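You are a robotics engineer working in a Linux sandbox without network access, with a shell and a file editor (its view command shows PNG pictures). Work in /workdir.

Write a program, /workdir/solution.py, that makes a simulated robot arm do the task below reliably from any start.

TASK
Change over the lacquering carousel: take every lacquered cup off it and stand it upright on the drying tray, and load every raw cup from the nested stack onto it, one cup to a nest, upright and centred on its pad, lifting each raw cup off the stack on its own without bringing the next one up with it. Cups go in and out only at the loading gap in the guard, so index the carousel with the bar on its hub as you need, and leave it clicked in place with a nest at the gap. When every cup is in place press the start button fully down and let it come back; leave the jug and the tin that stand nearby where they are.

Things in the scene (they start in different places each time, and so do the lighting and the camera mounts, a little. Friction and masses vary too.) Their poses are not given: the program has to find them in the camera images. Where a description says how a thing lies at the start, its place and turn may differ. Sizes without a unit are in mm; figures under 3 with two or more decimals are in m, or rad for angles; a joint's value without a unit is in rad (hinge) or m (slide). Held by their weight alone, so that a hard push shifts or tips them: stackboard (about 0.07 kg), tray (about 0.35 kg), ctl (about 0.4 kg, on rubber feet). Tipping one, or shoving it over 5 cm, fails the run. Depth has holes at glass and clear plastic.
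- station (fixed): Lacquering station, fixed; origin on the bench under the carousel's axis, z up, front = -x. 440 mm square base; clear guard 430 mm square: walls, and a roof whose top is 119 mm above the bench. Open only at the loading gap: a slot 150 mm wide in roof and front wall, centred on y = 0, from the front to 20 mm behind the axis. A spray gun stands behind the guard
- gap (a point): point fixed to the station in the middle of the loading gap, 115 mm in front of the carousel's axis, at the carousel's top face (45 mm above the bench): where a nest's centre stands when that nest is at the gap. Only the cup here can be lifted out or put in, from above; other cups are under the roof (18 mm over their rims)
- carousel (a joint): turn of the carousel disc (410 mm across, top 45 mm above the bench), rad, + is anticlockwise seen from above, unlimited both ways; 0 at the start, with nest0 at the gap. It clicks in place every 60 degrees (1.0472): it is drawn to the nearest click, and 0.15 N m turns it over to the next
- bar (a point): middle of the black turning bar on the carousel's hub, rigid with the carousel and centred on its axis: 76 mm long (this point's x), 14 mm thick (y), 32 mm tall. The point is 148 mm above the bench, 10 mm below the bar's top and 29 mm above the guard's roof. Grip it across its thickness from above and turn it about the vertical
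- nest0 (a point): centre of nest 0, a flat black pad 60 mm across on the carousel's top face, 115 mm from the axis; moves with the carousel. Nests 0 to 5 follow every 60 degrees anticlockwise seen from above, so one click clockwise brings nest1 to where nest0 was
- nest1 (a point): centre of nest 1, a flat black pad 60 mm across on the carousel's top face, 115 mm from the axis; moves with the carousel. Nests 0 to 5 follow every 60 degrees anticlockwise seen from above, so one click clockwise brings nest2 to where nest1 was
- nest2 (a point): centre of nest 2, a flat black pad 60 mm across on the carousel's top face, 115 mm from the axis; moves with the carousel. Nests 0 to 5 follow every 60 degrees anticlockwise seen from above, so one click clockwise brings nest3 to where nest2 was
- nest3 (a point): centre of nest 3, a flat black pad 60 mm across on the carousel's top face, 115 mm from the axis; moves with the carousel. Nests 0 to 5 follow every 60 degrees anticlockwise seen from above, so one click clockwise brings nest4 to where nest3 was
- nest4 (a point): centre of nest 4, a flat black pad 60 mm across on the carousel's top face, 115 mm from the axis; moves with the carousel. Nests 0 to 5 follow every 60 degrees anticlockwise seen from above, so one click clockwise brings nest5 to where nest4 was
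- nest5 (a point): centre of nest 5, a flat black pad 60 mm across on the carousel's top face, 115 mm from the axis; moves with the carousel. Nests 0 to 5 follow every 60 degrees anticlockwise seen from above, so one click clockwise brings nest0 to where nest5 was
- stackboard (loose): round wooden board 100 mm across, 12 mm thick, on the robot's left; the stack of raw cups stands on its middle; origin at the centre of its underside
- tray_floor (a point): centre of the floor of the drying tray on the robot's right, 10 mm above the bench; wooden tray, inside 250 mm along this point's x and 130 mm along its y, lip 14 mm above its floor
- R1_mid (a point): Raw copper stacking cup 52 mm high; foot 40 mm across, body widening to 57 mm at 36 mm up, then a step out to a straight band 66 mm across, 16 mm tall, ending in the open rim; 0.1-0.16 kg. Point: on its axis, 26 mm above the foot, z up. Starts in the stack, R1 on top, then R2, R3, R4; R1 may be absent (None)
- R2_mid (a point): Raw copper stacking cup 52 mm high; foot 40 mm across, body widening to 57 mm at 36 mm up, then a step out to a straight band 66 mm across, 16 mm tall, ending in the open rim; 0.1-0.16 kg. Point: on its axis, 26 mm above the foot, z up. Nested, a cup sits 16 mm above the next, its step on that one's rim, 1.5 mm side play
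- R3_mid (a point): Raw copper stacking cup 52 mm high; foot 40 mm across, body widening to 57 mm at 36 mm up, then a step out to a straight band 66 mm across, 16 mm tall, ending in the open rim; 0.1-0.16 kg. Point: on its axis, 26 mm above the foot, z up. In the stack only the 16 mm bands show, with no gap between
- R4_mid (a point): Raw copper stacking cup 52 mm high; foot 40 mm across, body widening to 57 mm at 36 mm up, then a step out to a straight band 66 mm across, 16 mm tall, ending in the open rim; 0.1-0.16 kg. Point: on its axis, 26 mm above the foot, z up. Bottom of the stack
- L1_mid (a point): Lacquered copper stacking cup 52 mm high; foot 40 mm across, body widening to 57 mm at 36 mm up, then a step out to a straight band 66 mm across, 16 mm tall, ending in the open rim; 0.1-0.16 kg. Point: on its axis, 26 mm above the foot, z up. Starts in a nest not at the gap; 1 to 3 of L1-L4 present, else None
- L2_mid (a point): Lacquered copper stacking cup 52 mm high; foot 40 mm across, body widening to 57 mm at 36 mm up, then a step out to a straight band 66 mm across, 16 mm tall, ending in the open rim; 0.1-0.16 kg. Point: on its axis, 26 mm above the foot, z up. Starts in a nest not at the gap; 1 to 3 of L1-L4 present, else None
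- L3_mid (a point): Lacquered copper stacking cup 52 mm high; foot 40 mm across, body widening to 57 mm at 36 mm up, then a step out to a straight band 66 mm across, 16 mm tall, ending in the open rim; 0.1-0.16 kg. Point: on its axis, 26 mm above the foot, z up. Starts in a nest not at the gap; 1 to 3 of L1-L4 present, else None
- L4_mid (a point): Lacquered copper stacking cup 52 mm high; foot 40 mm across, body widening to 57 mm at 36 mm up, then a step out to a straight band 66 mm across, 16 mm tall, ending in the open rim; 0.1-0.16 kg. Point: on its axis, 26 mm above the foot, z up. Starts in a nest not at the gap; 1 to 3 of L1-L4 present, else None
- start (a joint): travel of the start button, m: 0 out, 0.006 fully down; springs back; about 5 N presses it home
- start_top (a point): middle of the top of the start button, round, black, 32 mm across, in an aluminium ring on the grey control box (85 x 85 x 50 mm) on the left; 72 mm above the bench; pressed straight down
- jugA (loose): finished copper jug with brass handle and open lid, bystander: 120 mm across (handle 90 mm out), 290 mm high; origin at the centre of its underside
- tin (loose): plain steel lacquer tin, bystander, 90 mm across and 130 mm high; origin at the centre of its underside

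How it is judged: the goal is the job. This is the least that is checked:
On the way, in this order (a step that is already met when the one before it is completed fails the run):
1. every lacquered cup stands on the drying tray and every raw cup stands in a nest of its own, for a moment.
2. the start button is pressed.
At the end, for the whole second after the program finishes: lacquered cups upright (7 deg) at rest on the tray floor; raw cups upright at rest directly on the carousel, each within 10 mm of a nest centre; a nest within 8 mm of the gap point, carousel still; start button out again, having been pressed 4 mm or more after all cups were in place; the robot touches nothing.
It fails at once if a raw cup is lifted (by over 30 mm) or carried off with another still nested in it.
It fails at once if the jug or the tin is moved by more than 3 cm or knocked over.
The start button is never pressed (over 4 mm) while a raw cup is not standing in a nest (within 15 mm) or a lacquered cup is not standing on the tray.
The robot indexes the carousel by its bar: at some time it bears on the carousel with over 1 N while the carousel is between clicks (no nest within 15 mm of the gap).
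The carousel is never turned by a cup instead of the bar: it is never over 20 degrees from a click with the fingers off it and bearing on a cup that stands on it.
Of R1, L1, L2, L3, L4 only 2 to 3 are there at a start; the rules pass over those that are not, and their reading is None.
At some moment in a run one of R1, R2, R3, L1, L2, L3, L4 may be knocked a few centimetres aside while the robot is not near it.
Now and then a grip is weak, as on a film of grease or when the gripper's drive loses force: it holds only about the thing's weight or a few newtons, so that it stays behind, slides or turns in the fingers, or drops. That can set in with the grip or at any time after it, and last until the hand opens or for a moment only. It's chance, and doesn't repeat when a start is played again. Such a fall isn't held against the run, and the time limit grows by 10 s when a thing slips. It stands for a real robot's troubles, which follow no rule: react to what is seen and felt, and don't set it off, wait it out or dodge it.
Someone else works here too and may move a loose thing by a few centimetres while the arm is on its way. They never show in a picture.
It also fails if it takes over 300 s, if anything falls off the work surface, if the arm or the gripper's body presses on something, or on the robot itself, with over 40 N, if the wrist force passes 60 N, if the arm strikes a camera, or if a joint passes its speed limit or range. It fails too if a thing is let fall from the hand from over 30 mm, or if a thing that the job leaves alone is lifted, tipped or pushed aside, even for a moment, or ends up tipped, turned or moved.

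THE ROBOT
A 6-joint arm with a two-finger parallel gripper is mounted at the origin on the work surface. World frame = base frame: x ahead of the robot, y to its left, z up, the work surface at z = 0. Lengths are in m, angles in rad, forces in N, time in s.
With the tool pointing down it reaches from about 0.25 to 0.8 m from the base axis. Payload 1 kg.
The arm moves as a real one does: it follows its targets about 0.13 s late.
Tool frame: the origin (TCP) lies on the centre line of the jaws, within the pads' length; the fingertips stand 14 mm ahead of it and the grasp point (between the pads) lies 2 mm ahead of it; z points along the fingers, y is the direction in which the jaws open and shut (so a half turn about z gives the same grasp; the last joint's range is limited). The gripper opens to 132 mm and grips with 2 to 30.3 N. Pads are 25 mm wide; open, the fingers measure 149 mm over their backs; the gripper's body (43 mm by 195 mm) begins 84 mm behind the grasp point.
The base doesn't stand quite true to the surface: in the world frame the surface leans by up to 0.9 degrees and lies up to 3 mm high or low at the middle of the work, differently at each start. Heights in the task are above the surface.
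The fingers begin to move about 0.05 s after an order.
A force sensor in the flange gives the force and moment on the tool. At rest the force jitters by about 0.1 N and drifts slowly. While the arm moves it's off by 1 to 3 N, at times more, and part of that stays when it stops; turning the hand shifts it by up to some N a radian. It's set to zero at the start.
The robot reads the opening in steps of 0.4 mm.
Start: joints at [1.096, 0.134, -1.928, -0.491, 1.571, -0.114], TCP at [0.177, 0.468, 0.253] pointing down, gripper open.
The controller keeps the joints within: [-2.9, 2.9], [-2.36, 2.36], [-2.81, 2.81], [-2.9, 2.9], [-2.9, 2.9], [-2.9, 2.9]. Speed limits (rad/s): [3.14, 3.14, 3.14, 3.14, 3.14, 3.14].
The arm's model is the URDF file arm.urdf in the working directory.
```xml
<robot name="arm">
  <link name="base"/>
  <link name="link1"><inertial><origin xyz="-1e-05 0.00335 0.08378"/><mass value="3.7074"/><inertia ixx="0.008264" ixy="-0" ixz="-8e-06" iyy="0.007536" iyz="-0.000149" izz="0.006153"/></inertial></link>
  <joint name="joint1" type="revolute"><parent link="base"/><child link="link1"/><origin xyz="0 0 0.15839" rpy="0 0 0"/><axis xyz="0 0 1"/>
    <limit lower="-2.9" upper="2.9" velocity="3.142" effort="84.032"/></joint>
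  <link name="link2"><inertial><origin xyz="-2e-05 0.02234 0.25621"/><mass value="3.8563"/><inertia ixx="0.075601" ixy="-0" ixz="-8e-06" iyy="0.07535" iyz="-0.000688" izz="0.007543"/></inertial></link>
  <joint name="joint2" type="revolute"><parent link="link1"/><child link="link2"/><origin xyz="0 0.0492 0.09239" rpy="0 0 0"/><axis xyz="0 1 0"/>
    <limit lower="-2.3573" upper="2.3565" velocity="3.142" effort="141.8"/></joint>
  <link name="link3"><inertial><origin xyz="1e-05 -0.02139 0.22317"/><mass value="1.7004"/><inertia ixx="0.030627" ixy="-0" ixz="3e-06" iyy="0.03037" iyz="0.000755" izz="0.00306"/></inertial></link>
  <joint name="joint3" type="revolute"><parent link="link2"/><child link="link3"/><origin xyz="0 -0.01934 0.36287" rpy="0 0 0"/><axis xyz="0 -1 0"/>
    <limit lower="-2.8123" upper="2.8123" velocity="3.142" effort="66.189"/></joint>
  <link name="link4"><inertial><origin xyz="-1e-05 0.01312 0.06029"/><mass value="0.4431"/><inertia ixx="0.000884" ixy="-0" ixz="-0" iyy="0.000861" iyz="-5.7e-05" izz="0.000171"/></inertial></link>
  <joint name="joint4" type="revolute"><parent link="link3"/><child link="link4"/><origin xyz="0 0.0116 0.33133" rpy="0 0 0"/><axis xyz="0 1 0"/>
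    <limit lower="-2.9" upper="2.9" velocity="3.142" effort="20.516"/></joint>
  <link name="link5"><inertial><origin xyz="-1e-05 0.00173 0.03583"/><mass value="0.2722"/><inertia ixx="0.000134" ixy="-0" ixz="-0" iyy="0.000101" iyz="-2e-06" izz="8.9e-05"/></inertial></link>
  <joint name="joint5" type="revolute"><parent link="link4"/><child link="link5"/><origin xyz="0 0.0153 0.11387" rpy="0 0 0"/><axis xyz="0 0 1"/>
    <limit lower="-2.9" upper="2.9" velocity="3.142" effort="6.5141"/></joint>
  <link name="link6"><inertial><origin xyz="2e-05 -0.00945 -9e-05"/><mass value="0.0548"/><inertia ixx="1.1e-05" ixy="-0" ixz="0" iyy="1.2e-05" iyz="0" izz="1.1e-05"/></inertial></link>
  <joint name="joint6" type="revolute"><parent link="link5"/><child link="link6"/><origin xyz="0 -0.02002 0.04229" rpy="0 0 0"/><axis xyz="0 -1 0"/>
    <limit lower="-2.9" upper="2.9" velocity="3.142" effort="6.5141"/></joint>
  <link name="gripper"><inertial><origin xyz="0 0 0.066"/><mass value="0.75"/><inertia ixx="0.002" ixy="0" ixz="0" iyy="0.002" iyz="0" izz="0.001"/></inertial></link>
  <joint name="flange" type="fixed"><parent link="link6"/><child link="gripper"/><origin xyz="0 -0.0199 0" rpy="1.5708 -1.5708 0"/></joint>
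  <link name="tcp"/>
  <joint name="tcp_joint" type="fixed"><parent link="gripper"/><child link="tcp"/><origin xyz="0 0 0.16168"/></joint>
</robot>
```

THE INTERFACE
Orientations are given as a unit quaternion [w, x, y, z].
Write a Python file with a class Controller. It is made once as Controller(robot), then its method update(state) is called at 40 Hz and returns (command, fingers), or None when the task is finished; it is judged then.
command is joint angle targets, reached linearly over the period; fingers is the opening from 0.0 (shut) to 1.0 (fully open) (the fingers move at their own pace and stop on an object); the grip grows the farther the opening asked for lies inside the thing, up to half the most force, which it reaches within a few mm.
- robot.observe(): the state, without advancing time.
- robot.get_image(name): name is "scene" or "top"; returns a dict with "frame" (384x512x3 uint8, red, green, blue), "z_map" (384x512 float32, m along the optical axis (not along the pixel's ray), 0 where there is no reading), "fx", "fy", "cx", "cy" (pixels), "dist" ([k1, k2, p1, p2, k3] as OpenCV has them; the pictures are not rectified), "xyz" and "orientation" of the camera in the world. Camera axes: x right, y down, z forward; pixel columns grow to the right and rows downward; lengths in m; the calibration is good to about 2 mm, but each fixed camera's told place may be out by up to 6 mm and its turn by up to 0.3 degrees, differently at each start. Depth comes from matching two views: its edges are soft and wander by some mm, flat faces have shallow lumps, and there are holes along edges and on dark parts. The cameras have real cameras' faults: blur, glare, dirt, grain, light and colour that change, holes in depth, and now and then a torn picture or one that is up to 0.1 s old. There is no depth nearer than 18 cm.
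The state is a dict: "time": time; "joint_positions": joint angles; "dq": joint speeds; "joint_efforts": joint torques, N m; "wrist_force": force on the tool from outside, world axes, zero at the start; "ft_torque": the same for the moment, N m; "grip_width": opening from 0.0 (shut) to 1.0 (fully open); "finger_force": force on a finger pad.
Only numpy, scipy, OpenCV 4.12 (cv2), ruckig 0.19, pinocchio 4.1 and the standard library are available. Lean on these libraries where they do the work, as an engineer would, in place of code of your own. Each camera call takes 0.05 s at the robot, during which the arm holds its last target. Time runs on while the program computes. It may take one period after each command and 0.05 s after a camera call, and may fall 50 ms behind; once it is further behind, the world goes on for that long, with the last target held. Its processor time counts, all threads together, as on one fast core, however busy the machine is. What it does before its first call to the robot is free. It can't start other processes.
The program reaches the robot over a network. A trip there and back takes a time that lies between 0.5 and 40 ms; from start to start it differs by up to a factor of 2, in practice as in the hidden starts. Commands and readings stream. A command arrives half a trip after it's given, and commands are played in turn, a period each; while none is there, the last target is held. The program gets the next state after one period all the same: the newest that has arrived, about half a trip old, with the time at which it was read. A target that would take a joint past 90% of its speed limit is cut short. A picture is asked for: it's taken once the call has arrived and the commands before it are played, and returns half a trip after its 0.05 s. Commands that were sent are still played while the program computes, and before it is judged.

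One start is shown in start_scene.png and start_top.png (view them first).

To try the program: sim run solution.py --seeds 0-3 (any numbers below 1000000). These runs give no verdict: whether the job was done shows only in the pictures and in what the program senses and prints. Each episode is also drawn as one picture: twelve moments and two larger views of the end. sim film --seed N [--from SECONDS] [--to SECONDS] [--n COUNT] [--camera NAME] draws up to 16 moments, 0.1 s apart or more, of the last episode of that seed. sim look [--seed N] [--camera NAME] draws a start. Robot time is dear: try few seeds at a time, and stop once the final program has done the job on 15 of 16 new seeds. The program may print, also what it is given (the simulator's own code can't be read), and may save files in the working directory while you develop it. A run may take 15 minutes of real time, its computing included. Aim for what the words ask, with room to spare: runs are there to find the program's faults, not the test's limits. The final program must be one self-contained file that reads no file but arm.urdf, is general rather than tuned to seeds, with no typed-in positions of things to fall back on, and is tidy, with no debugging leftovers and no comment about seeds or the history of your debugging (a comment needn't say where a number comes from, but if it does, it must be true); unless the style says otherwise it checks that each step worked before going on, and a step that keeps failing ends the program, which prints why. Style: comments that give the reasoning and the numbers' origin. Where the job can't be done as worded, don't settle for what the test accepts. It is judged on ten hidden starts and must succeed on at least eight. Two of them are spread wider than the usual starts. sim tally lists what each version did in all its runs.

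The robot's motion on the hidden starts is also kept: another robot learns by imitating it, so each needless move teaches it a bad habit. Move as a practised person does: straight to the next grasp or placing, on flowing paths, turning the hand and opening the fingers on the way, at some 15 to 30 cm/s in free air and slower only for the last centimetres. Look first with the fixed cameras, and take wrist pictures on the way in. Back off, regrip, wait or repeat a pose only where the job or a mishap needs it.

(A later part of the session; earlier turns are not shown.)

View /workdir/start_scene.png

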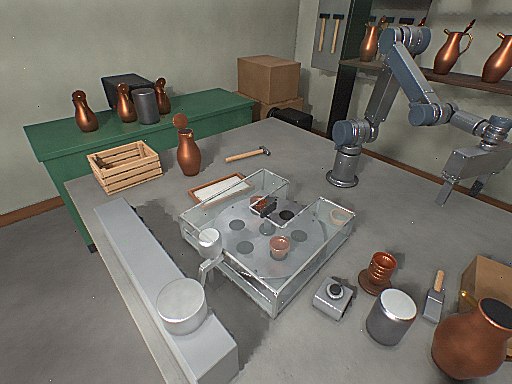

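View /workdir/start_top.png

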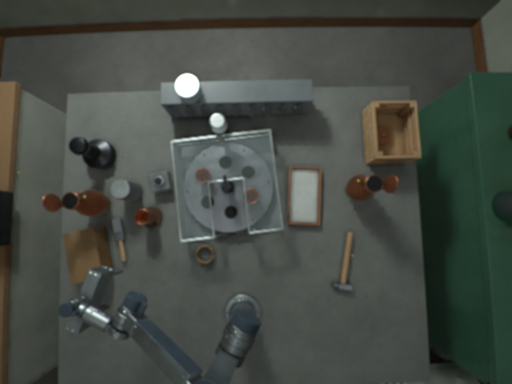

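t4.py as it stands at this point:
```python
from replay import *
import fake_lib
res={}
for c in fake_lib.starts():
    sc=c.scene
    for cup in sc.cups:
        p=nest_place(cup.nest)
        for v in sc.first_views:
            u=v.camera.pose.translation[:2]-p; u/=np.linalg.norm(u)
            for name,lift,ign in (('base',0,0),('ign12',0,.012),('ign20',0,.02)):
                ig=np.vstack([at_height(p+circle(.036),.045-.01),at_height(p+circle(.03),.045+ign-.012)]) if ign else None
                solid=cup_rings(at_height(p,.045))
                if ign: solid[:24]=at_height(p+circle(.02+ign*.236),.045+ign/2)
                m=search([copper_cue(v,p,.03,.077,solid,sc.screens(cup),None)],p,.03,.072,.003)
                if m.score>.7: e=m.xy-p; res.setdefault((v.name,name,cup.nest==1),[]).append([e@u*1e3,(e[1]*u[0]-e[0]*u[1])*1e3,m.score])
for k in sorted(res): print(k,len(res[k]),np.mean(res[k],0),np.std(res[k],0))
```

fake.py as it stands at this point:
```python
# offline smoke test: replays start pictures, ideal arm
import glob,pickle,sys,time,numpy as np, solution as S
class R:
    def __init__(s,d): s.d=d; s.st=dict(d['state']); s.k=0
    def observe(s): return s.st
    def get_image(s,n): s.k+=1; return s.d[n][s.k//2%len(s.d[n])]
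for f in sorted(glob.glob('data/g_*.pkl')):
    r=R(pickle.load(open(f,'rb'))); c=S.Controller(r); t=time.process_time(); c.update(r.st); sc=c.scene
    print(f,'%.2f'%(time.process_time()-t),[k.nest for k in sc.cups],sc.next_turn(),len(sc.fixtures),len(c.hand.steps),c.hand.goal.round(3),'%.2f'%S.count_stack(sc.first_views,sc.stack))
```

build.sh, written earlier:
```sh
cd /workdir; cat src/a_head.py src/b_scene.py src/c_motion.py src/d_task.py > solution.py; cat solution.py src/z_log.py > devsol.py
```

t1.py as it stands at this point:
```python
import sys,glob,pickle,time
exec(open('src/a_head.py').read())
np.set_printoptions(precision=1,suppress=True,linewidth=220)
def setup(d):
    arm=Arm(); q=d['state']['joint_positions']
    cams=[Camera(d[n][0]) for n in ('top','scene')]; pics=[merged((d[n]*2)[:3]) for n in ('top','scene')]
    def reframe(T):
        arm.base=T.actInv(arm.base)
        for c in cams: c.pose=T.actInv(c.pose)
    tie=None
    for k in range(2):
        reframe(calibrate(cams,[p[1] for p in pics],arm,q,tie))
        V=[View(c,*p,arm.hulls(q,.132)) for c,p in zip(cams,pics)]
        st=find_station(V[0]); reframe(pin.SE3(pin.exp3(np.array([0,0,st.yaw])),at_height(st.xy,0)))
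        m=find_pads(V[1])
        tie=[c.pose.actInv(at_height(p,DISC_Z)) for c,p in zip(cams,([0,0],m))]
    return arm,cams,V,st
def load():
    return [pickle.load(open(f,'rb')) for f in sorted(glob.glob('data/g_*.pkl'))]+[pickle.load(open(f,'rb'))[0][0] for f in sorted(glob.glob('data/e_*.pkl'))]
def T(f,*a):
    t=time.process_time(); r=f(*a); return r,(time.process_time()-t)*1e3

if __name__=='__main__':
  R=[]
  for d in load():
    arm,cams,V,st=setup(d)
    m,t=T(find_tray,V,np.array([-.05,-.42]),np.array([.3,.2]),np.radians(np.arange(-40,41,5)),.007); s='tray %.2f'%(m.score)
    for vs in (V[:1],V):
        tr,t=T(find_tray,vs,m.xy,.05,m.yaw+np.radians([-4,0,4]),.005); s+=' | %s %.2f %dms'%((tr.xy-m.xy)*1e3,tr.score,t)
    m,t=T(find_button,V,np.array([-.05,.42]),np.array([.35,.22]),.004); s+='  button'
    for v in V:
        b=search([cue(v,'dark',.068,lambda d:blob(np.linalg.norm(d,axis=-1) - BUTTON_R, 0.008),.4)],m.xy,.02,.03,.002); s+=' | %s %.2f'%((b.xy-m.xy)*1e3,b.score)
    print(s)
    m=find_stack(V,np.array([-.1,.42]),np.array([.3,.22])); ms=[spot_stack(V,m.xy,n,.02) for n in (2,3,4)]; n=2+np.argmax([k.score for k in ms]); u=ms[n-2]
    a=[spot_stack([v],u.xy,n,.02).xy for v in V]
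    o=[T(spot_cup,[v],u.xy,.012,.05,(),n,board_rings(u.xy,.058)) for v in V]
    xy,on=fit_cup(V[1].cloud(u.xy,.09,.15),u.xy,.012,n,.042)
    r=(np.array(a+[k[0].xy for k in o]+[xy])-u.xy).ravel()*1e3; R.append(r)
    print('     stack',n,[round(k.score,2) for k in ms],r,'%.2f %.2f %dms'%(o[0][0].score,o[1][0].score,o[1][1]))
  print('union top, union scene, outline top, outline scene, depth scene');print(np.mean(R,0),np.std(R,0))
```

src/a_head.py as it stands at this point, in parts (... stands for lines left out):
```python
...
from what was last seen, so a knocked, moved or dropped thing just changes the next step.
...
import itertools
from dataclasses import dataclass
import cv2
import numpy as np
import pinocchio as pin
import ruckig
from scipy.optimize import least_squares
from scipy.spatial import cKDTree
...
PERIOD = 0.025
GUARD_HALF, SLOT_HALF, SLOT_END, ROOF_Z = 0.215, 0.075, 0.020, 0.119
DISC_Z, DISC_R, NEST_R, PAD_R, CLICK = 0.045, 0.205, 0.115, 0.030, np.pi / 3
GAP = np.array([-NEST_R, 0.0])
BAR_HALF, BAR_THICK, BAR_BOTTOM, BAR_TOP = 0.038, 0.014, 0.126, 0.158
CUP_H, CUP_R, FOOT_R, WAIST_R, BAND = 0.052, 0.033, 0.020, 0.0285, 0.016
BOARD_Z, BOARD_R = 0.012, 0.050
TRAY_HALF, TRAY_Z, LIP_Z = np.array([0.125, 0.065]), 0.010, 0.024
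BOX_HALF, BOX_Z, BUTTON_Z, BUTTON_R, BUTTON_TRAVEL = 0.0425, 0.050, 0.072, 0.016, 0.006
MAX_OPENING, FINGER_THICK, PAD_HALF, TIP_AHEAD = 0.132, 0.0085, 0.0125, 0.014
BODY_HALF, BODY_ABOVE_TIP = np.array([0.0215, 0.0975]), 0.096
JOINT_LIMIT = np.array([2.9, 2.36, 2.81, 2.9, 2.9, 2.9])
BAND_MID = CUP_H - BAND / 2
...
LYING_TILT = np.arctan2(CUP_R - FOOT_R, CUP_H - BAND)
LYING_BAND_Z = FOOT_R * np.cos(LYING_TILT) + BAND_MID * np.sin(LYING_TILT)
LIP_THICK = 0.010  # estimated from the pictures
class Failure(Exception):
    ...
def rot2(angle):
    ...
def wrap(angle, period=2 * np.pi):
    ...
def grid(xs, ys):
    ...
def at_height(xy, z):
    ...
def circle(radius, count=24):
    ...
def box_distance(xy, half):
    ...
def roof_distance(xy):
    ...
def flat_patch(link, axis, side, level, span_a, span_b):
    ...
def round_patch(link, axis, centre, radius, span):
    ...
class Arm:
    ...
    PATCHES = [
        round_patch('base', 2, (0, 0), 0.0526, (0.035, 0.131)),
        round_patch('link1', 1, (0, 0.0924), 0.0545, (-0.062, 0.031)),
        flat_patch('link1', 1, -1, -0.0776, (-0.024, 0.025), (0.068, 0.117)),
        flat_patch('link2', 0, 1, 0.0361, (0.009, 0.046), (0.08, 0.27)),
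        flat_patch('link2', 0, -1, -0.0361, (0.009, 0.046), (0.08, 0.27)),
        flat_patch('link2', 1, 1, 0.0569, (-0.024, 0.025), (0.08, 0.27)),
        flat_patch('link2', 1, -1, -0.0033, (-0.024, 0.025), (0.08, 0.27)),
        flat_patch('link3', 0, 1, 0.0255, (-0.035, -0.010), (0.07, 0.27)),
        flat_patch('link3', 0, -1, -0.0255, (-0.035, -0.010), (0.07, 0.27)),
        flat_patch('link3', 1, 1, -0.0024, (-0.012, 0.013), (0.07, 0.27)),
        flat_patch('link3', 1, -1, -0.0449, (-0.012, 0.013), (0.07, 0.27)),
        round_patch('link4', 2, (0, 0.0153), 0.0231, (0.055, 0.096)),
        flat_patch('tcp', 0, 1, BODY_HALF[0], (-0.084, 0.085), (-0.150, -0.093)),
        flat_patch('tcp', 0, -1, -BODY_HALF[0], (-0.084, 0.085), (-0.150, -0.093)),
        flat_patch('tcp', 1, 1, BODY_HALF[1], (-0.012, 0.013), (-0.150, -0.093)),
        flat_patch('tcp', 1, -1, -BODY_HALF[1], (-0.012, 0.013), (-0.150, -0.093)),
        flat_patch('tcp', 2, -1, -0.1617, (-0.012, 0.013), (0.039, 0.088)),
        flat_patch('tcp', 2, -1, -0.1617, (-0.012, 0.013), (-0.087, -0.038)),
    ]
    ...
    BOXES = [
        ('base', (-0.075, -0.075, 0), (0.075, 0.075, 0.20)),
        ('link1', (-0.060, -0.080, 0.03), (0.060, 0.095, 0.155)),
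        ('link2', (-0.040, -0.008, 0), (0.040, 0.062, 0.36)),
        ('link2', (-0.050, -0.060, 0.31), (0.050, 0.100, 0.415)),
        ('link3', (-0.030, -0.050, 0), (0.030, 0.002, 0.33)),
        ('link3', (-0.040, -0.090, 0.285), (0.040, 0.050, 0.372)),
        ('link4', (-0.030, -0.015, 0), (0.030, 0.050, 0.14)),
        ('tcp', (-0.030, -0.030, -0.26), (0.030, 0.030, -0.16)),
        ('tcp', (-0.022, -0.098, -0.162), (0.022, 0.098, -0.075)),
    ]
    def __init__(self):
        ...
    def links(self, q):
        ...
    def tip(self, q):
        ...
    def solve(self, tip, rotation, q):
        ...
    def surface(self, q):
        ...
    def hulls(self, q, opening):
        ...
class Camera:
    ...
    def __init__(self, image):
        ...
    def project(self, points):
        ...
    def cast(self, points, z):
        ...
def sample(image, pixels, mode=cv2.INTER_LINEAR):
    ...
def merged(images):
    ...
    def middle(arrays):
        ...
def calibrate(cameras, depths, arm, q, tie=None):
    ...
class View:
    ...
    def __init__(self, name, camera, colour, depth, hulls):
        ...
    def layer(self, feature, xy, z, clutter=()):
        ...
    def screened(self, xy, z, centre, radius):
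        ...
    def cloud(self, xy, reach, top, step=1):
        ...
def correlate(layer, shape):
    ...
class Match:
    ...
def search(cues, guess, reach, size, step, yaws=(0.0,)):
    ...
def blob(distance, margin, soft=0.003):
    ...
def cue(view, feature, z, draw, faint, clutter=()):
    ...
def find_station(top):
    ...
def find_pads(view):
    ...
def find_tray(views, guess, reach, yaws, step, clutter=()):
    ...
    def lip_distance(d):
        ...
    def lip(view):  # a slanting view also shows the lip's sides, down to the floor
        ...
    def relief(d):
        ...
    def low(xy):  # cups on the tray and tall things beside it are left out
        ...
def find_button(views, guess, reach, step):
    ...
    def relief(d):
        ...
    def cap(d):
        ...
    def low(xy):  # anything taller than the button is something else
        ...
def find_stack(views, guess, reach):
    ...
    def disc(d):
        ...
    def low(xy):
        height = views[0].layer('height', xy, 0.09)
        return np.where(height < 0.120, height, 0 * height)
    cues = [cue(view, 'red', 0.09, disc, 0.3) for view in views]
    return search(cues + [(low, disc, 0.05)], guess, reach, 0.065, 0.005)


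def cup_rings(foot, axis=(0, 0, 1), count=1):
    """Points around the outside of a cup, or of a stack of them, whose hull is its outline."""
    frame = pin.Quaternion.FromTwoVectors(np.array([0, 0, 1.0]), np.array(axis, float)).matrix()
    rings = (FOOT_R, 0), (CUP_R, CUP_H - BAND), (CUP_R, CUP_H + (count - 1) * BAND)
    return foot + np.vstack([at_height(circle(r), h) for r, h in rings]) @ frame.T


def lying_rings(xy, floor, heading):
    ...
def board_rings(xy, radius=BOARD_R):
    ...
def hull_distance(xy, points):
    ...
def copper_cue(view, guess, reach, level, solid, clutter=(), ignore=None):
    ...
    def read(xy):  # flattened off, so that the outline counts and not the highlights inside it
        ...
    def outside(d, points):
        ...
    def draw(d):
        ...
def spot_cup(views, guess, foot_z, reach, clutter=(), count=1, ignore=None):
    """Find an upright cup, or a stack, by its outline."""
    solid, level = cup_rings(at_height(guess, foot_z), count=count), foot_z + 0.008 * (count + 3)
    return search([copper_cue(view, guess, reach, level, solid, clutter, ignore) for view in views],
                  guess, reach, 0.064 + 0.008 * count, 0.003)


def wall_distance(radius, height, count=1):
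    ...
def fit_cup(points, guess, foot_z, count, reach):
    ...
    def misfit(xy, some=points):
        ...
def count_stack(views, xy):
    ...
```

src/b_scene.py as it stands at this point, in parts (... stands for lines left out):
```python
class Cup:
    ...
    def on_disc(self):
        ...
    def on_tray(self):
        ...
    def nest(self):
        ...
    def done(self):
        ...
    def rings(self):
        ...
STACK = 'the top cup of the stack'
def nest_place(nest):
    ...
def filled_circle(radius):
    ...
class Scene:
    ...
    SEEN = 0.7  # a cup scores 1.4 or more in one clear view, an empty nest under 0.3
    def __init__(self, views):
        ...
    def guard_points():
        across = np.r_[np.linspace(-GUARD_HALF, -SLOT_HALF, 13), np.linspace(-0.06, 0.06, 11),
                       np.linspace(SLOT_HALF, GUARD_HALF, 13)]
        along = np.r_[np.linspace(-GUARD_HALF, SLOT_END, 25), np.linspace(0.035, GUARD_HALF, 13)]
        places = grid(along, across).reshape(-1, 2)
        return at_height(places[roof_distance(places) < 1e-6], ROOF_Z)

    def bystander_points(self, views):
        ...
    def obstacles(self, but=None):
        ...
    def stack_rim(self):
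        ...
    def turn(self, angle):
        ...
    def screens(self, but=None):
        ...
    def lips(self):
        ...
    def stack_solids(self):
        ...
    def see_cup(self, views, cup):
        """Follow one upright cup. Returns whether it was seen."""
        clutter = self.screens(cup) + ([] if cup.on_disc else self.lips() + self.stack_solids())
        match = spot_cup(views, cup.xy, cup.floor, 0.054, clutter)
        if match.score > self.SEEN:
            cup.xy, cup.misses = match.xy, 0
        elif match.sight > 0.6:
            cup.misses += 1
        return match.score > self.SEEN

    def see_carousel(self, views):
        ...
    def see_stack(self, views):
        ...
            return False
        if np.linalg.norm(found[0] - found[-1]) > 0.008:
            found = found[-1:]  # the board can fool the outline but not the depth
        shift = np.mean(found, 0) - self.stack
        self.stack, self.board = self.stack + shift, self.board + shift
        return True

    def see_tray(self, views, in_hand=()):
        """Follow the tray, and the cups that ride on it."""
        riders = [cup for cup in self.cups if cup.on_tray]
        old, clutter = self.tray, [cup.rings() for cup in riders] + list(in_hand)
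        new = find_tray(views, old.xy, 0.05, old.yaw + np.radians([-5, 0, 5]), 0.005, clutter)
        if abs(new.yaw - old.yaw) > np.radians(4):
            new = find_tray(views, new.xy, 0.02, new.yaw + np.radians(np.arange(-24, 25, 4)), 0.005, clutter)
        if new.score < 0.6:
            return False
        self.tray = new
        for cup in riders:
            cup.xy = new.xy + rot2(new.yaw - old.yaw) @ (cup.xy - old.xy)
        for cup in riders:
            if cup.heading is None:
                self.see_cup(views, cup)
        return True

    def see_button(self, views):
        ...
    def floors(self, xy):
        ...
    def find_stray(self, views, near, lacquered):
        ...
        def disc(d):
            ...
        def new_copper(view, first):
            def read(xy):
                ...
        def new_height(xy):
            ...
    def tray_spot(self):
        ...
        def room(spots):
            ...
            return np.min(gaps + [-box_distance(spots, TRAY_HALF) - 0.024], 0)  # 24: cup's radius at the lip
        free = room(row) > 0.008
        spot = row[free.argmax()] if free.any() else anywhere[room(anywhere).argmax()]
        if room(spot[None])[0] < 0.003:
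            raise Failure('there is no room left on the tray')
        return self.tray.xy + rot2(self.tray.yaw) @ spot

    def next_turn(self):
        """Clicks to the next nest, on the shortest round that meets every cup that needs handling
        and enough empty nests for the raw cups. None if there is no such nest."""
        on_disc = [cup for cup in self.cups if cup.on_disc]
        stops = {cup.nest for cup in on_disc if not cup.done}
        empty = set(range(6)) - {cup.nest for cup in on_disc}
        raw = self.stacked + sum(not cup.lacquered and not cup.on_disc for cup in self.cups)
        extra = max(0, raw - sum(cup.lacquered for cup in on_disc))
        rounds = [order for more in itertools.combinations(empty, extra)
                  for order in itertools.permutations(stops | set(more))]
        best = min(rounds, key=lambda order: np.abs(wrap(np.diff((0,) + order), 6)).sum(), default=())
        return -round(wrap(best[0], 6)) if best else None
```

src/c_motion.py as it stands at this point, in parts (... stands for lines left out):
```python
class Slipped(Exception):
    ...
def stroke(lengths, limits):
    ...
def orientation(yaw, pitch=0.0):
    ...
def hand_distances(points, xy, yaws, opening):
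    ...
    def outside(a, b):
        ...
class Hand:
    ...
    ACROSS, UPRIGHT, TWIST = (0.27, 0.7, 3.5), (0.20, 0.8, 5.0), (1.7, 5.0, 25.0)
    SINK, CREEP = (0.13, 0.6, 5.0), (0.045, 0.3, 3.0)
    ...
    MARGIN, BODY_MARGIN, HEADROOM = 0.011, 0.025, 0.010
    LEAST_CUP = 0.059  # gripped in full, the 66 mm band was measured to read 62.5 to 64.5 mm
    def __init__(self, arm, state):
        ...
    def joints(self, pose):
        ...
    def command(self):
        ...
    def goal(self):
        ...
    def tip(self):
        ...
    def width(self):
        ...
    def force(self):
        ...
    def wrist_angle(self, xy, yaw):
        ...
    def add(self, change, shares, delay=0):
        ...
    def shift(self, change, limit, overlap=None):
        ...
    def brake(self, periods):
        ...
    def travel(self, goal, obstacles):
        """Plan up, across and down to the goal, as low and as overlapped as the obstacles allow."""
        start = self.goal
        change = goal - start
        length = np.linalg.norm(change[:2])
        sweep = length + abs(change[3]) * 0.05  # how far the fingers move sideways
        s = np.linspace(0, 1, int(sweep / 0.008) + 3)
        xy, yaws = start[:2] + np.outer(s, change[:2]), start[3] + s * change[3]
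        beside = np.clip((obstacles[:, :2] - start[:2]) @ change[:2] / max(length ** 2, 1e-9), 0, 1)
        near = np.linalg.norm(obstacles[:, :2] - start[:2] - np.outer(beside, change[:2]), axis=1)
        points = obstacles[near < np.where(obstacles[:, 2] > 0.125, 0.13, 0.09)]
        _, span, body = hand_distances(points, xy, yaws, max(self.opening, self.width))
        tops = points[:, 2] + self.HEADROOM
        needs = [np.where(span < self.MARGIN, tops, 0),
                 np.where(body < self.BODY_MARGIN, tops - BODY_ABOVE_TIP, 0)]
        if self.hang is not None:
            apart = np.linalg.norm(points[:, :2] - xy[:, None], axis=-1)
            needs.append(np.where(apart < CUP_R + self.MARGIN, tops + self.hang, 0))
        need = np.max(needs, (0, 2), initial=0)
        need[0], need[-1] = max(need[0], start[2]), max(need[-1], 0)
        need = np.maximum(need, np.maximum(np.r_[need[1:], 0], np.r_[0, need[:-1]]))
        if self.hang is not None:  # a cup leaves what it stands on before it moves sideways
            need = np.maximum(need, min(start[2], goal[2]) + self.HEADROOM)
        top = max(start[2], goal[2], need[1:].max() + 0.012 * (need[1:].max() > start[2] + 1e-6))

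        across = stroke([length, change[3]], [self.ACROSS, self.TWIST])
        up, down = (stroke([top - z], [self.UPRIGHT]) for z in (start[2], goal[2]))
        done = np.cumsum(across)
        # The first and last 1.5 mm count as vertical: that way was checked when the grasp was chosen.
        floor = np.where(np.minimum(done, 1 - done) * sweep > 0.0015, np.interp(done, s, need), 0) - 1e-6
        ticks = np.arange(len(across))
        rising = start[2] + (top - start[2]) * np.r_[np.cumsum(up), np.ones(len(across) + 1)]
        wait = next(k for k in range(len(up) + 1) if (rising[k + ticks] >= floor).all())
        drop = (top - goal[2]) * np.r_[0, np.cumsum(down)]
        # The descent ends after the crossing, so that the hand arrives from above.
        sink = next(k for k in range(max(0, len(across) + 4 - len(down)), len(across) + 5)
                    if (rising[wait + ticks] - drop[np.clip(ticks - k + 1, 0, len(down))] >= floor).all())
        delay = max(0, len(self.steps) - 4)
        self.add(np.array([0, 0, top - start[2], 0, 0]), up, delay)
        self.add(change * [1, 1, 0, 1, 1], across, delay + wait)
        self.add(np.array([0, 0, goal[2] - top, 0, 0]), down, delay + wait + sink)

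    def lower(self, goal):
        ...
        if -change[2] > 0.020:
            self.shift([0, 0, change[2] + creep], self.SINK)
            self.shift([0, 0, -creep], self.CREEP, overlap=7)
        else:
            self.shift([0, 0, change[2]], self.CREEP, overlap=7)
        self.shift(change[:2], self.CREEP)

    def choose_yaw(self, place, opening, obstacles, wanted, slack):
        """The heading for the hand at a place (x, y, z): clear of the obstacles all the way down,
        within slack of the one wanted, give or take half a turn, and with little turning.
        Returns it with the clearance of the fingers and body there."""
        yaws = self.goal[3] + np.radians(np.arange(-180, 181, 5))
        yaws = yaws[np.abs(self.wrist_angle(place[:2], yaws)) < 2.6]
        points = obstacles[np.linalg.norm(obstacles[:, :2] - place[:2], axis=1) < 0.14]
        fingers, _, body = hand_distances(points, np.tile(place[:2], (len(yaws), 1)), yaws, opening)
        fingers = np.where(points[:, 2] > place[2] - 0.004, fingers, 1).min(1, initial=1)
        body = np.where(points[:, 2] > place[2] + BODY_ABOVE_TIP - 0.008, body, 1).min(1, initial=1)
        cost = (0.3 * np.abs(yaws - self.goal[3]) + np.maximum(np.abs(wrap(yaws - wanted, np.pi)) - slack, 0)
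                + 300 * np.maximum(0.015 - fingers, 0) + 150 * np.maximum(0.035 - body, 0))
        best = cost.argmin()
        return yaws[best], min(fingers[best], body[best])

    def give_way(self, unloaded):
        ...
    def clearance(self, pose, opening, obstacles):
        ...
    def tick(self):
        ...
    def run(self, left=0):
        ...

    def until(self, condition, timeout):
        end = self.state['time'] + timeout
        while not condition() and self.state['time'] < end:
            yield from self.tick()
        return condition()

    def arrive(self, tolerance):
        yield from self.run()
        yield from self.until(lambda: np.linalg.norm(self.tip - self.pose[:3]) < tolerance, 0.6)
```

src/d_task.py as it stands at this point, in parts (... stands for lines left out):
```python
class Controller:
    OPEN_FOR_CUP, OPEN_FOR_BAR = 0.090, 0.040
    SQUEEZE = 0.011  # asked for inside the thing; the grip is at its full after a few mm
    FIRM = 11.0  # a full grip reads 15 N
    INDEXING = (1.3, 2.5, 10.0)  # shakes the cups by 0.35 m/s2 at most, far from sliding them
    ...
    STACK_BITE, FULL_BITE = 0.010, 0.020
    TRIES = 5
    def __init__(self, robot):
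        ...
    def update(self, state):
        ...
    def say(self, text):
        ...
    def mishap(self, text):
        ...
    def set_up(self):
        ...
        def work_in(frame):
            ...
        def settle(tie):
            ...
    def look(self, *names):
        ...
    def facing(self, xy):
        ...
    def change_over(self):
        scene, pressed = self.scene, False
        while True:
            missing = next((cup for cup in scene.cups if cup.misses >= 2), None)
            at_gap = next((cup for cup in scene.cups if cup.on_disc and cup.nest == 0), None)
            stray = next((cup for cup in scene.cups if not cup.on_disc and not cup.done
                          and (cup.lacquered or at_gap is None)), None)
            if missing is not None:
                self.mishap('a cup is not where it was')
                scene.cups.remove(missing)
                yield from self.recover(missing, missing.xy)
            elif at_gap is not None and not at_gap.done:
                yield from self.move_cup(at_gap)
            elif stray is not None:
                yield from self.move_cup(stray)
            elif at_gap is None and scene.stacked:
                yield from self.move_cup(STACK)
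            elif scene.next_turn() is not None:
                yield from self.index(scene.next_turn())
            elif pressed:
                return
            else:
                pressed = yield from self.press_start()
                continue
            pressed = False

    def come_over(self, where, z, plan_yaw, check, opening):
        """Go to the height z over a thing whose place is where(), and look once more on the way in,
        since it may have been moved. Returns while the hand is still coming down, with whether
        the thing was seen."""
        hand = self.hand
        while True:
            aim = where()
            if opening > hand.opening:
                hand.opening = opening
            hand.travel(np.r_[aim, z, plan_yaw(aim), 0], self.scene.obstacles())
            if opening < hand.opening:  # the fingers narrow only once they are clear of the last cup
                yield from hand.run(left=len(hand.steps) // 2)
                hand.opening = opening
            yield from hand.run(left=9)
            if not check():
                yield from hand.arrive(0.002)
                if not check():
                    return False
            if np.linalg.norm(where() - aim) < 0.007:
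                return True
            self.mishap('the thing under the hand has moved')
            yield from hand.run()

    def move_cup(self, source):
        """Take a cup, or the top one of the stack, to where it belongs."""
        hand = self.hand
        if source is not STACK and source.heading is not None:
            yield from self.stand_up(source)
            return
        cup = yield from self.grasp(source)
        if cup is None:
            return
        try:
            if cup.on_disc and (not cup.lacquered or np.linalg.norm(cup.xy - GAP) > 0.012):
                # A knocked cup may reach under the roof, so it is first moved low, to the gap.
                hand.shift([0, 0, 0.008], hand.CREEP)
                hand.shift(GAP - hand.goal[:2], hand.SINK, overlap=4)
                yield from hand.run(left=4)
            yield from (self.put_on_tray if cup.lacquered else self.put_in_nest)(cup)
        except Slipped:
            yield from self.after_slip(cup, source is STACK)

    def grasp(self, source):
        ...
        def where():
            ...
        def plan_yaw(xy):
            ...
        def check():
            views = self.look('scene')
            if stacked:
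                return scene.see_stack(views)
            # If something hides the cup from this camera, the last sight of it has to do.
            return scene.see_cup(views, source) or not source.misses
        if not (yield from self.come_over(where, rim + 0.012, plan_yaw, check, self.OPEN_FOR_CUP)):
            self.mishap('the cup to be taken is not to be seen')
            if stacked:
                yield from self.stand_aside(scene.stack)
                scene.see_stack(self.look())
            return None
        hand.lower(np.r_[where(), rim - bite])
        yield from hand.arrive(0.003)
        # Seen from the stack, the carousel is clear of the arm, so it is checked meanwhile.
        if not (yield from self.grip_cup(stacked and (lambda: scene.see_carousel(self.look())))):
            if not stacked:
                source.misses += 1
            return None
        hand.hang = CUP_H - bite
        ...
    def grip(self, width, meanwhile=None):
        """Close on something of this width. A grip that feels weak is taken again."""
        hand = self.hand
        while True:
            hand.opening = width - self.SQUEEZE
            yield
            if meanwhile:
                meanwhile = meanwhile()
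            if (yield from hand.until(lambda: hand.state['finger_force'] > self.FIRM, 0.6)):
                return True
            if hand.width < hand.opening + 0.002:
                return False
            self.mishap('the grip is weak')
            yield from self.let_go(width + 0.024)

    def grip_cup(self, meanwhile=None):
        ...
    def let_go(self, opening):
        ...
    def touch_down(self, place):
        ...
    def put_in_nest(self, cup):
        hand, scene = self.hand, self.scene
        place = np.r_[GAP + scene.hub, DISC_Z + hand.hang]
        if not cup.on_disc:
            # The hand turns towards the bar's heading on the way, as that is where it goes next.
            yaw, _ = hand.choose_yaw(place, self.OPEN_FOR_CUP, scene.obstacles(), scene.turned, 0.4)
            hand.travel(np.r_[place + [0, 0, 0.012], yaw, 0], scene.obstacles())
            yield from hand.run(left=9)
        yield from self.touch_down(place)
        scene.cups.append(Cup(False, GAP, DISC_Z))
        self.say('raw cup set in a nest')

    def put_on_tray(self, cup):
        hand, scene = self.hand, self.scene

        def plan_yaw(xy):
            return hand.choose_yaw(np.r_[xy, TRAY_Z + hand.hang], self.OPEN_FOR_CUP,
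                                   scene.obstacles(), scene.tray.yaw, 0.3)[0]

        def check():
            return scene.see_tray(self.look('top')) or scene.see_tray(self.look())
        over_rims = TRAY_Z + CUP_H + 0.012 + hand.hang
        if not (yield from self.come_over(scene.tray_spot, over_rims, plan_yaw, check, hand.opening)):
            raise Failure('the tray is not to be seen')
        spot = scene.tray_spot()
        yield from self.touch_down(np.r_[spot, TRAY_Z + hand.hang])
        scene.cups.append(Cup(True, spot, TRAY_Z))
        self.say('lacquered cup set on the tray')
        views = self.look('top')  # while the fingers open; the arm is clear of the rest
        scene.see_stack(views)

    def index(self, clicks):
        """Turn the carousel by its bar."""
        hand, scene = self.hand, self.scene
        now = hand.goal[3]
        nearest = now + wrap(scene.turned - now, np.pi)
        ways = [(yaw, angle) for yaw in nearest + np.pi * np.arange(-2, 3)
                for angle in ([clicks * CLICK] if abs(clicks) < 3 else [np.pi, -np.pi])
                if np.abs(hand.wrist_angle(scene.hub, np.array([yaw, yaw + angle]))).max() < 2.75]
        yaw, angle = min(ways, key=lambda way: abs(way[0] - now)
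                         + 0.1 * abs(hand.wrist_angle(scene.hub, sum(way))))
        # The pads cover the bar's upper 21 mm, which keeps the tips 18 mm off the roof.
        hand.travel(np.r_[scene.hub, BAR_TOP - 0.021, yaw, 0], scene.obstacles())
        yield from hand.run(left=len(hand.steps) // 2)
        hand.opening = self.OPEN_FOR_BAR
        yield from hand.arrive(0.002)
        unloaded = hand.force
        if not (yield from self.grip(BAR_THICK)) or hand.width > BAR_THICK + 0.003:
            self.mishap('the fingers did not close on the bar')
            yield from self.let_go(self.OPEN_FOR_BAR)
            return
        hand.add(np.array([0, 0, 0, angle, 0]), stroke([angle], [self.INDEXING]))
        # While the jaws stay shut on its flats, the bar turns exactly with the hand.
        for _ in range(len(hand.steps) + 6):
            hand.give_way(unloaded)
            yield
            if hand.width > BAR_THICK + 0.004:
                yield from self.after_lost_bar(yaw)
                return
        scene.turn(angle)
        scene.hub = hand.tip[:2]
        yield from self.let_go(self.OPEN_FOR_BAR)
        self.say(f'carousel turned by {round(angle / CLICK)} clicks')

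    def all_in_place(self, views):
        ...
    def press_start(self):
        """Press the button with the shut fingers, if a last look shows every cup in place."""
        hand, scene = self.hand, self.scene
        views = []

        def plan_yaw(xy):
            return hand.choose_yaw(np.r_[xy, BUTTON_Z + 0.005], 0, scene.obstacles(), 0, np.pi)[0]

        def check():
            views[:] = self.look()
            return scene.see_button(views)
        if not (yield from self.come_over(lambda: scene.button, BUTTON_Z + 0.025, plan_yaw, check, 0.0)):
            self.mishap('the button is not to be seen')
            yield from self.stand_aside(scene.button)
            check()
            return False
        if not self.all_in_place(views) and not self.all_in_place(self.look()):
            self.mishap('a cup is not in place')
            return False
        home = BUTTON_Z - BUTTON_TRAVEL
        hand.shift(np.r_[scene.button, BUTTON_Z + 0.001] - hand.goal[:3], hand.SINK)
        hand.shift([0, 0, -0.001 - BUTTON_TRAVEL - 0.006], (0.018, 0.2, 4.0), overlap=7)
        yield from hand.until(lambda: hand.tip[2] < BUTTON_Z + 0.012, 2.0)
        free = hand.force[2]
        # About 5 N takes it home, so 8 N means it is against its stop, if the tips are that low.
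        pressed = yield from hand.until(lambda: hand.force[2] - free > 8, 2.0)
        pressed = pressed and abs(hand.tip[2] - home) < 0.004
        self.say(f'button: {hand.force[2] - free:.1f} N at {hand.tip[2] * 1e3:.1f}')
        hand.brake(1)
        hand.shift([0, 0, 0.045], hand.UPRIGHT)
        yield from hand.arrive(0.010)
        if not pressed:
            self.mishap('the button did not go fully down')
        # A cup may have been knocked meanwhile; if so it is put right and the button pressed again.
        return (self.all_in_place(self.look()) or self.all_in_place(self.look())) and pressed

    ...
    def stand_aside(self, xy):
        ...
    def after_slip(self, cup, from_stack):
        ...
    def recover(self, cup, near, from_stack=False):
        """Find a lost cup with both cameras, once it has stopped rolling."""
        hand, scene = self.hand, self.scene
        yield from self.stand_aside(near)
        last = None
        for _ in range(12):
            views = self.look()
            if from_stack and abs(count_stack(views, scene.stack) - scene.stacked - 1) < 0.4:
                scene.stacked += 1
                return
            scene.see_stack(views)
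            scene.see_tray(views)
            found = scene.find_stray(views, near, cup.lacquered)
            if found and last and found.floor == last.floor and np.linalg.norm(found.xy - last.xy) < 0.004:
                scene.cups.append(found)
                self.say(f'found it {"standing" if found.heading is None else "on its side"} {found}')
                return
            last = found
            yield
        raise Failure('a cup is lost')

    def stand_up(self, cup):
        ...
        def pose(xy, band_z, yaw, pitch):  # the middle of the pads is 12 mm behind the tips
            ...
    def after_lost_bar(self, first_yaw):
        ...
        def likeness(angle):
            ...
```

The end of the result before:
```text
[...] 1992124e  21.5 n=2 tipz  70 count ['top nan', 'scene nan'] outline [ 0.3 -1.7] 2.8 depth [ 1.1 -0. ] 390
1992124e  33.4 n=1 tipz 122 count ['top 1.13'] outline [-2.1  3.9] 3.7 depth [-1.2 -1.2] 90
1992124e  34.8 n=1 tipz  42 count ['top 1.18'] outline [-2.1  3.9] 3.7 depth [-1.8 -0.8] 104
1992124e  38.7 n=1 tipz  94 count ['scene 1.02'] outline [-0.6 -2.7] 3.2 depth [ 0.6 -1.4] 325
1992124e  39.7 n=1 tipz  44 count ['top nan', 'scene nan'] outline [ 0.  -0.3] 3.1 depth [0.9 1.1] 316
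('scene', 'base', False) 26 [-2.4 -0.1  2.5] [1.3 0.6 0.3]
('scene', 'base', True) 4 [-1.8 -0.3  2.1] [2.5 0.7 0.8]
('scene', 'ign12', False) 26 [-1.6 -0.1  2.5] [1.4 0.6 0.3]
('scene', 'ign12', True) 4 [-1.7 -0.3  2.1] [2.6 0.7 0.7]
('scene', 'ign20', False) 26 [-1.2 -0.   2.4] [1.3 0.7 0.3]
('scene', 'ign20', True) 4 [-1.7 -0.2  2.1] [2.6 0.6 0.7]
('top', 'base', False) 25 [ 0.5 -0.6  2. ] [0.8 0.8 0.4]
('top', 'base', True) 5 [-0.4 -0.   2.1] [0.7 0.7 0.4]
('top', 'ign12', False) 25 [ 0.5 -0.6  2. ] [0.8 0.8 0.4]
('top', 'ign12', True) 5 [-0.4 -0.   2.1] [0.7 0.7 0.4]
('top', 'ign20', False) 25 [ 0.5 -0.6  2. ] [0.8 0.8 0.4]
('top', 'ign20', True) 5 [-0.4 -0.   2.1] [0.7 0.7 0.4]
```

```bash
cd /workdir; python3 - <<'E'
def sub(f,*pairs):
    s=open(f).read()
    for a,b in pairs:
        assert s.count(a)==1,(f,a,s.count(a)); s=s.replace(a,b)
    open(f,'w').write(s)
sub('src/a_head.py',
('''def cup_rings(foot, axis=(0, 0, 1), count=1):
    """Points around the outside of a cup, or of a stack of them, whose hull is its outline."""''',
'''def cup_rings(foot, axis=(0, 0, 1), count=1, start=0.0):
    """Points around the outside of a cup, or of a stack of them, whose hull is its outline from
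    the height `start` up."""'''),
("    rings = (FOOT_R, 0), (CUP_R, CUP_H - BAND), (CUP_R, CUP_H + (count - 1) * BAND)\n",
"    rings = ((np.interp(start, (0, CUP_H - BAND), (FOOT_R, WAIST_R)), start),\n             (CUP_R, CUP_H - BAND), (CUP_R, CUP_H + (count - 1) * BAND))\n"),
('''    """Find an upright cup, or a stack, by its outline."""
    solid, level = cup_rings(at_height(guess, foot_z), count=count), foot_z + 0.008 * (count + 3)
''','''    """Find an upright cup, or a stack, by its outline. The foot is left off: it is in shade, and
    with it a slanting view puts the cup 2 mm too far away."""
    solid = cup_rings(at_height(guess, foot_z), count=count, start=0.008)
    level = foot_z + CUP_H - BAND + (count - 1) * BAND / 2
'''))
sub('src/b_scene.py',
("cup.floor, 0.054, clutter)","cup.floor, 0.066, clutter)  # knocks of 50 mm were seen"),
("< 0.0065","< 0.007"),
("        return at_height(places[roof_distance(places) < 1e-6], ROOF_Z)",
 "        roof = roof_distance(places) < 1e-6\n        return np.c_[places, np.where(roof, ROOF_Z, DISC_Z)]"),
('''    def next_turn(self):
        """Clicks to the next nest, on the shortest round that meets every cup that needs handling
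        and enough empty nests for the raw cups. None if there is no such nest."""
        on_disc = [cup for cup in self.cups if cup.on_disc]
''','''    @property
    def gap_is_free(self):
        """Nothing is at the gap, not even the edge of a cup knocked from the next nest."""
        return all(np.linalg.norm(cup.xy - GAP) > 2 * CUP_R + 0.010 for cup in self.cups if cup.on_disc)

    def next_turn(self, coming=()):
        """Clicks to the next nest, on the shortest round that meets every cup that needs handling
        and enough empty nests for the raw cups. None if there is no such nest."""
        on_disc = [cup for cup in self.cups if cup.on_disc] + list(coming)
'''),
("itertools.permutations(stops | set(more))]","itertools.permutations(stops | set(more)) if order[:1] != (0,)]"),
("        extra = max(0, raw - sum(cup.lacquered for cup in on_disc))","        extra = max(0, raw - sum(cup.lacquered for cup in on_disc))"))
sub('src/c_motion.py',
('''        need[0], need[-1] = max(need[0], start[2]), max(need[-1], 0)
''',''),
('''        if self.hang is not None:  # a cup leaves what it stands on before it moves sideways
            need = np.maximum(need, min(start[2], goal[2]) + self.HEADROOM)
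        top = max(start[2], goal[2], need[1:].max() + 0.012 * (need[1:].max() > start[2] + 1e-6))
''','''        # Going 12 mm higher than needed leaves room to round the corners.
        top = max(start[2], goal[2], need.max() + (0.012 if need.max() > start[2] else 0))
'''),
("need = np.max(needs, (0, 2), initial=0)","need = np.max(needs, (0, 2), initial=self.HEADROOM + (self.hang or 0))"),
("def choose_yaw(self, place, opening, obstacles, wanted, slack):","def choose_yaw(self, place, opening, obstacles, wanted, slack, period=np.pi):"),
("within slack of the one wanted, give or take half a turn, and with","within slack of the one wanted, give or take a period, and with"),
("np.maximum(np.abs(wrap(yaws - wanted, np.pi)) - slack, 0)","np.maximum(np.abs(wrap(yaws - wanted, period)) - slack, 0)"),
('''    def arrive(self, tolerance):''','''    def come_down(self, goal, tolerance):
        """Lower the hand to the goal. Stops and returns False if it meets something first."""
        self.lower(goal)
        free = self.force[2]

        def blocked():  # upwards, the sensor was found to err by under 2 N
            return self.force[2] - free > 5
        yield from self.until(lambda: blocked() or self.tip[2] < goal[2] + tolerance, 3.0)
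        if not blocked():
            return True
        self.brake(1)
        self.shift([0, 0, max(0, self.tip[2] - self.goal[2] - 0.001)], self.CREEP)
        return False

    def arrive(self, tolerance):'''))
sub('src/d_task.py',
("(cup.lacquered or at_gap is None)","(cup.lacquered or scene.gap_is_free)"),
("elif at_gap is None and scene.stacked:","elif scene.gap_is_free and scene.stacked:"),
("def come_over(self, where, z, plan_yaw, check, opening):","def come_over(self, where, z, plan_yaw, check, opening, lead=9):"),
('''since it may have been moved. Returns while the hand is still coming down, with whether
        the thing was seen."""''','''`lead` periods before the end, since it may have been moved. Returns while the hand is
        still coming down, with whether the thing was seen."""'''),
("            yield from hand.run(left=9)\n            if not check():","            yield from hand.run(left=lead)\n            if not check():"),
("plan_yaw, check, 0.0)):","plan_yaw, check, 0.0, 3)):"),
('''                return scene.see_stack(views)
''','''                # A wrong count would put the fingers on the second cup as well.
                return scene.see_stack(views) and not abs(count_stack(views, scene.stack) - scene.stacked) > 0.5
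'''),
('''                scene.see_stack(self.look())
            return None
        hand.lower(np.r_[where(), rim - bite])
        yield from hand.arrive(0.003)
        # Seen from the stack, the carousel is clear of the arm, so it is checked meanwhile.
        if not (yield from self.grip_cup(stacked and (lambda: scene.see_carousel(self.look())))):
            if not stacked:
                source.misses += 1
            return None
''','''                scene.refind_stack(self.look())
            return None
        aim = where()
        placed = yield from hand.come_down(np.r_[aim, rim - bite], 0.005 if stacked else 0.003)
        if placed and stacked:  # a stack tips over easily, so it is checked while the arm settles
            side = self.look('scene')
            scene.see_stack(side)
            placed = np.linalg.norm(scene.stack - aim) < 0.008
            yield from hand.arrive(0.003)
        if not placed:
            self.mishap('the fingers are not astride the cup')
            hand.shift([0, 0, rim + 0.035 - hand.goal[2]], hand.SINK)
            yield from hand.run(left=4)
        # With the hand at the stack the carousel is clear of the arm, so it is checked meanwhile.
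        survey = (lambda: scene.see_carousel(self.look('top') + side)) if stacked else None
        if not placed or not (yield from self.grip_cup(survey)):
            if not stacked:
                source.misses += 1
            return None
        if stacked and not scene.gap_is_free:
            self.mishap('a knocked cup is in the way at the gap')
            yield from self.let_go(self.OPEN_FOR_CUP)
            return None
'''),
('''            if meanwhile:
                meanwhile = meanwhile()
''','''            if meanwhile:
                meanwhile()
                meanwhile = None
'''),
('''        hand = self.hand
        hand.lower(place)
        yield from hand.until(lambda: hand.tip[2] < place[2] + 0.025, 3.0)
        free = hand.force[2]
        yield from hand.until(lambda: hand.force[2] - free > 5 or hand.tip[2] < place[2] + 0.001, 1.5)
        hand.brake(1)
        hand.shift([0, 0, max(0, hand.tip[2] - hand.goal[2] - 0.001)], hand.CREEP)
''','''        yield from self.hand.come_down(place, 0.001)
'''),
('''        if not cup.on_disc:
            # The hand turns towards the bar's heading on the way, as that is where it goes next.
            yaw, _ = hand.choose_yaw(place, self.OPEN_FOR_CUP, scene.obstacles(), scene.turned, 0.4)
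''','''        seated = Cup(False, GAP, DISC_Z)
        if not cup.on_disc:
            # If the bar is next, the hand does most of the turning for it on this longer way.
            clicks = scene.next_turn([seated])
            wanted = hand.goal[3] if clicks is None else self.plan_turn(clicks)[0]
            yaw, _ = hand.choose_yaw(place, self.OPEN_FOR_CUP, scene.obstacles(), wanted, 0.5, 6 * np.pi)
'''),
("scene.cups.append(Cup(False, GAP, DISC_Z))","scene.cups.append(seated)"),
('''    def index(self, clicks):
        """Turn the carousel by its bar."""
''','''    def plan_turn(self, clicks):
        """The heading at which to grip the bar, and the angle, within the last joint's range."""
'''),
('''        yaw, angle = min(ways, key=lambda way: abs(way[0] - now)
                         + 0.1 * abs(hand.wrist_angle(scene.hub, sum(way))))
''','''        return min(ways, key=lambda way: abs(way[0] - now) + 0.1 * abs(hand.wrist_angle(scene.hub, sum(way))))

    def index(self, clicks):
        """Turn the carousel by its bar."""
        hand, scene = self.hand, self.scene
        yaw, angle = self.plan_turn(clicks)
'''),
('''        views = self.look('top')  # while the fingers open; the arm is clear of the rest
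        scene.see_stack(views)
''',''))
sub('src/b_scene.py',
('''    def see_tray(self''','''    def refind_stack(self, views):
        """Search afresh for a stack that is not where, or not as high as, it was thought to be."""
        match = find_stack(views, self.stack, 0.12)
        if match.score < 1.2 or not abs(count_stack(views, match.xy) - self.stacked) < 0.5:
            raise Failure(f'there is no upright stack of {self.stacked} cups any more')
        self.stack = self.board = match.xy
        self.see_stack(views)

    def see_tray(self'''))
E
cat > src/z_drop.py <<'E'

Controller.TRIES = 20
def HOOK(s, st, c):
    h = s.hand
    if not hasattr(s, 'rng'):
        s.rng = np.random.default_rng(int(abs(s.robot.images[0][1]['xyz'][0]) * 1e9) + SALT); s.t0 = None; s.n = 0; s.skip = False; s.until = -1
    if h.hang is None: s.t0 = None
    elif s.t0 is None:
        s.t0 = st['time']; s.when = s.rng.uniform(*WHEN) if not s.skip and s.n < NDROP and abs(h.pose[4]) < .01 else 99
        if abs(h.pose[4]) < .01: s.skip = False
    elif st['time'] - s.t0 > s.when:
        s.when = 99; s.n += 1; s.skip = True; s.until = st['time'] + .2; s.say('DROP at %s' % (h.tip * 1e3).round())
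    if st['time'] < s.until: return c[0], 0.069 / .132
    return c
E
sh build.sh; python3 t4.py | head -0; python3 fake.py | tail -1; (cat devsol.py src/z_drop.py; echo "SALT,WHEN,NDROP=0,(0.2,2.2),4") > devdrop.py; sim run devdrop.py --seeds 5-7
```

```text
data/g_1ba60065.pkl 1.55 [2, 4] -1 3224 67 [-0.092  0.325  0.108  0.714  0.   ] 2.97
seed 5: ran (8.97 s, 1.25 s of it while the program computed)
  peaks (forces smoothed over 0.04 s; joint_speed as a share of its limit): {'wrist_N': 2.86, 'joint_speed': 0.23}
  printed:
       0.3 s  4 raw cups, 1 lacquered
       4.2 s  DROP at [-233.  378.  176.]
       4.6 s  a cup slipped out of the fingers
       7.2 s  found it on its side Cup(lacquered=False, xy=array([-0.21397757,  0.30622022]), floor=0.0, heading=np.float64(4.974188368183839), misses=0)
    stopped: a cup lies where the hand cannot stand it up
    tag 193eb29d
    cups [(True, [-57.1, 98.8], 0.045, 0, [0.4, -0.8]), (False, [-214.0, 306.2], 0.0, 0, False)]
seed 6: stopped at 75.68 s: the program stopped with an error, or used up its computing time (75.68 s, 3.47 s of it while the program computed)
  peaks (forces smoothed over 0.04 s; joint_speed as a share of its limit): {'wrist_N': 19.89, 'joint_speed': 0.67}; upsets: ['R2 knocked at 21.8 s']
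  printed:
    Traceback (most recent call last):
      File "/workdir/devdrop.py", line 1652, in update
        pickle.dump(dict(log=s.log, images=s.robot.images, texts=s.texts, looks=s.looks), open('data/r_%s.pkl' % tag, 'wb'))
        ~~~~~~~~~~~^^^^^^^^^^^^^^^^^^^^^^^^^^^^^^^^^^^^^^^^^^^^^^^^^^^^^^^^^^^^^^^^^^^^^^^^^^^^^^^^^^^^^^^^^^^^^^^^^^^^^^^^^
    OSError: [Errno 27] File too large
       0.3 s  3 raw cups, 2 lacquered
       4.6 s  DROP at [-100.  246.  182.]
       5.0 s  a cup slipped out of the fingers
       8.0 s  found it standing Cup(lacquered=False, xy=array([-0.09796798,  0.2524788 ]), floor=0.0, heading=None, misses=0)
      15.5 s  raw cup set in a nest
      20.0 s  carousel turned by -2 clicks
      24.3 s  DROP at [  -6. -348.  168.]
      24.7 s  a cup slipped out of the fingers
      28.0 s  found it standing Cup(lacquered=True, xy=array([ 0.00093633, -0.38712784]), floor=0.01, heading=None, misses=0)
      34.0 s  raw cup set in a nest
      38.5 s  carousel turned by -2 clicks
      43.1 s  DROP at [ -72. -378.  158.]
      43.5 s  a cup slipped out of the fingers
      46.5 s  found it standing Cup(lacquered=True, xy=array([-0.07000448, -0.40906585]), floor=0.01, heading=None, misses=0)
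      52.8 s  raw cup set in a nest
      57.4 s  carousel turned by -2 clicks
      60.1 s  DROP at [-155.  -14.   77.]
      61.1 s  raw cup set in a nest
      65.1 s  carousel turned by -1 clicks
      67.9 s  the fingers did not close on a cup
      68.8 s  the cup to be taken is not to be seen
      69.2 s  the cup to be taken is not to be seen
      69.5 s  the cup to be taken is not to be seen
      69.8 s  the thing under the hand has moved
      70.4 s  the thing under the hand has moved
      71.8 s  the cup to be taken is not to be seen
      71.8 s  a cup is not where it was
    stopped: a cup is lost
    tag 1ba60065
    cups [(True, [1.0, -386.4], 0.01, 0, False), (False, [-59.0, -98.7], 0.045, 0, [-1.5, 0.9]), (True, [-70.0, -408.9], 0.01, 0, False), (False, [115.0, 0.0], 0.045, 0, [0.0, 0.0]), (False, [-57.5, 99.6], 0.045, 0, [-0.0, -0.0])]
seed 7: ran (9.8 s, 1.37 s of it while the program computed)
  peaks (forces smoothed over 0.04 s; joint_speed as a share of its limit): {'wrist_N': 2.51, 'joint_speed': 0.23}
  printed:
       0.3 s  3 raw cups, 2 lacquered
       5.0 s  DROP at [-59. 369. 181.]
       5.3 s  a cup slipped out of the fingers
       8.1 s  found it on its side Cup(lacquered=False, xy=array([-0.13048626,  0.28649998]), floor=0.0, heading=np.float64(3.6651914291880923), misses=0)
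    stopped: a cup lies where the hand cannot stand it up
    tag 17ea48b3
    cups [(True, [56.6, 99.0], 0.045, 0, [-0.9, -0.6]), (True, [-58.1, 99.2], 0.045, 0, [-0.6, -0.4]), (False, [-130.5, 286.5], 0.0, 0, False)]
seed 5 drawn, picture: /workdir/pics/film_28_5.png
seed 6 drawn, picture: /workdir/pics/film_28_6.png
seed 7 drawn, picture: /workdir/pics/film_28_7.png
3 run
Exception ignored on flushing sys.stdout:
BrokenPipeError: [Errno 32] Broken pipe
```

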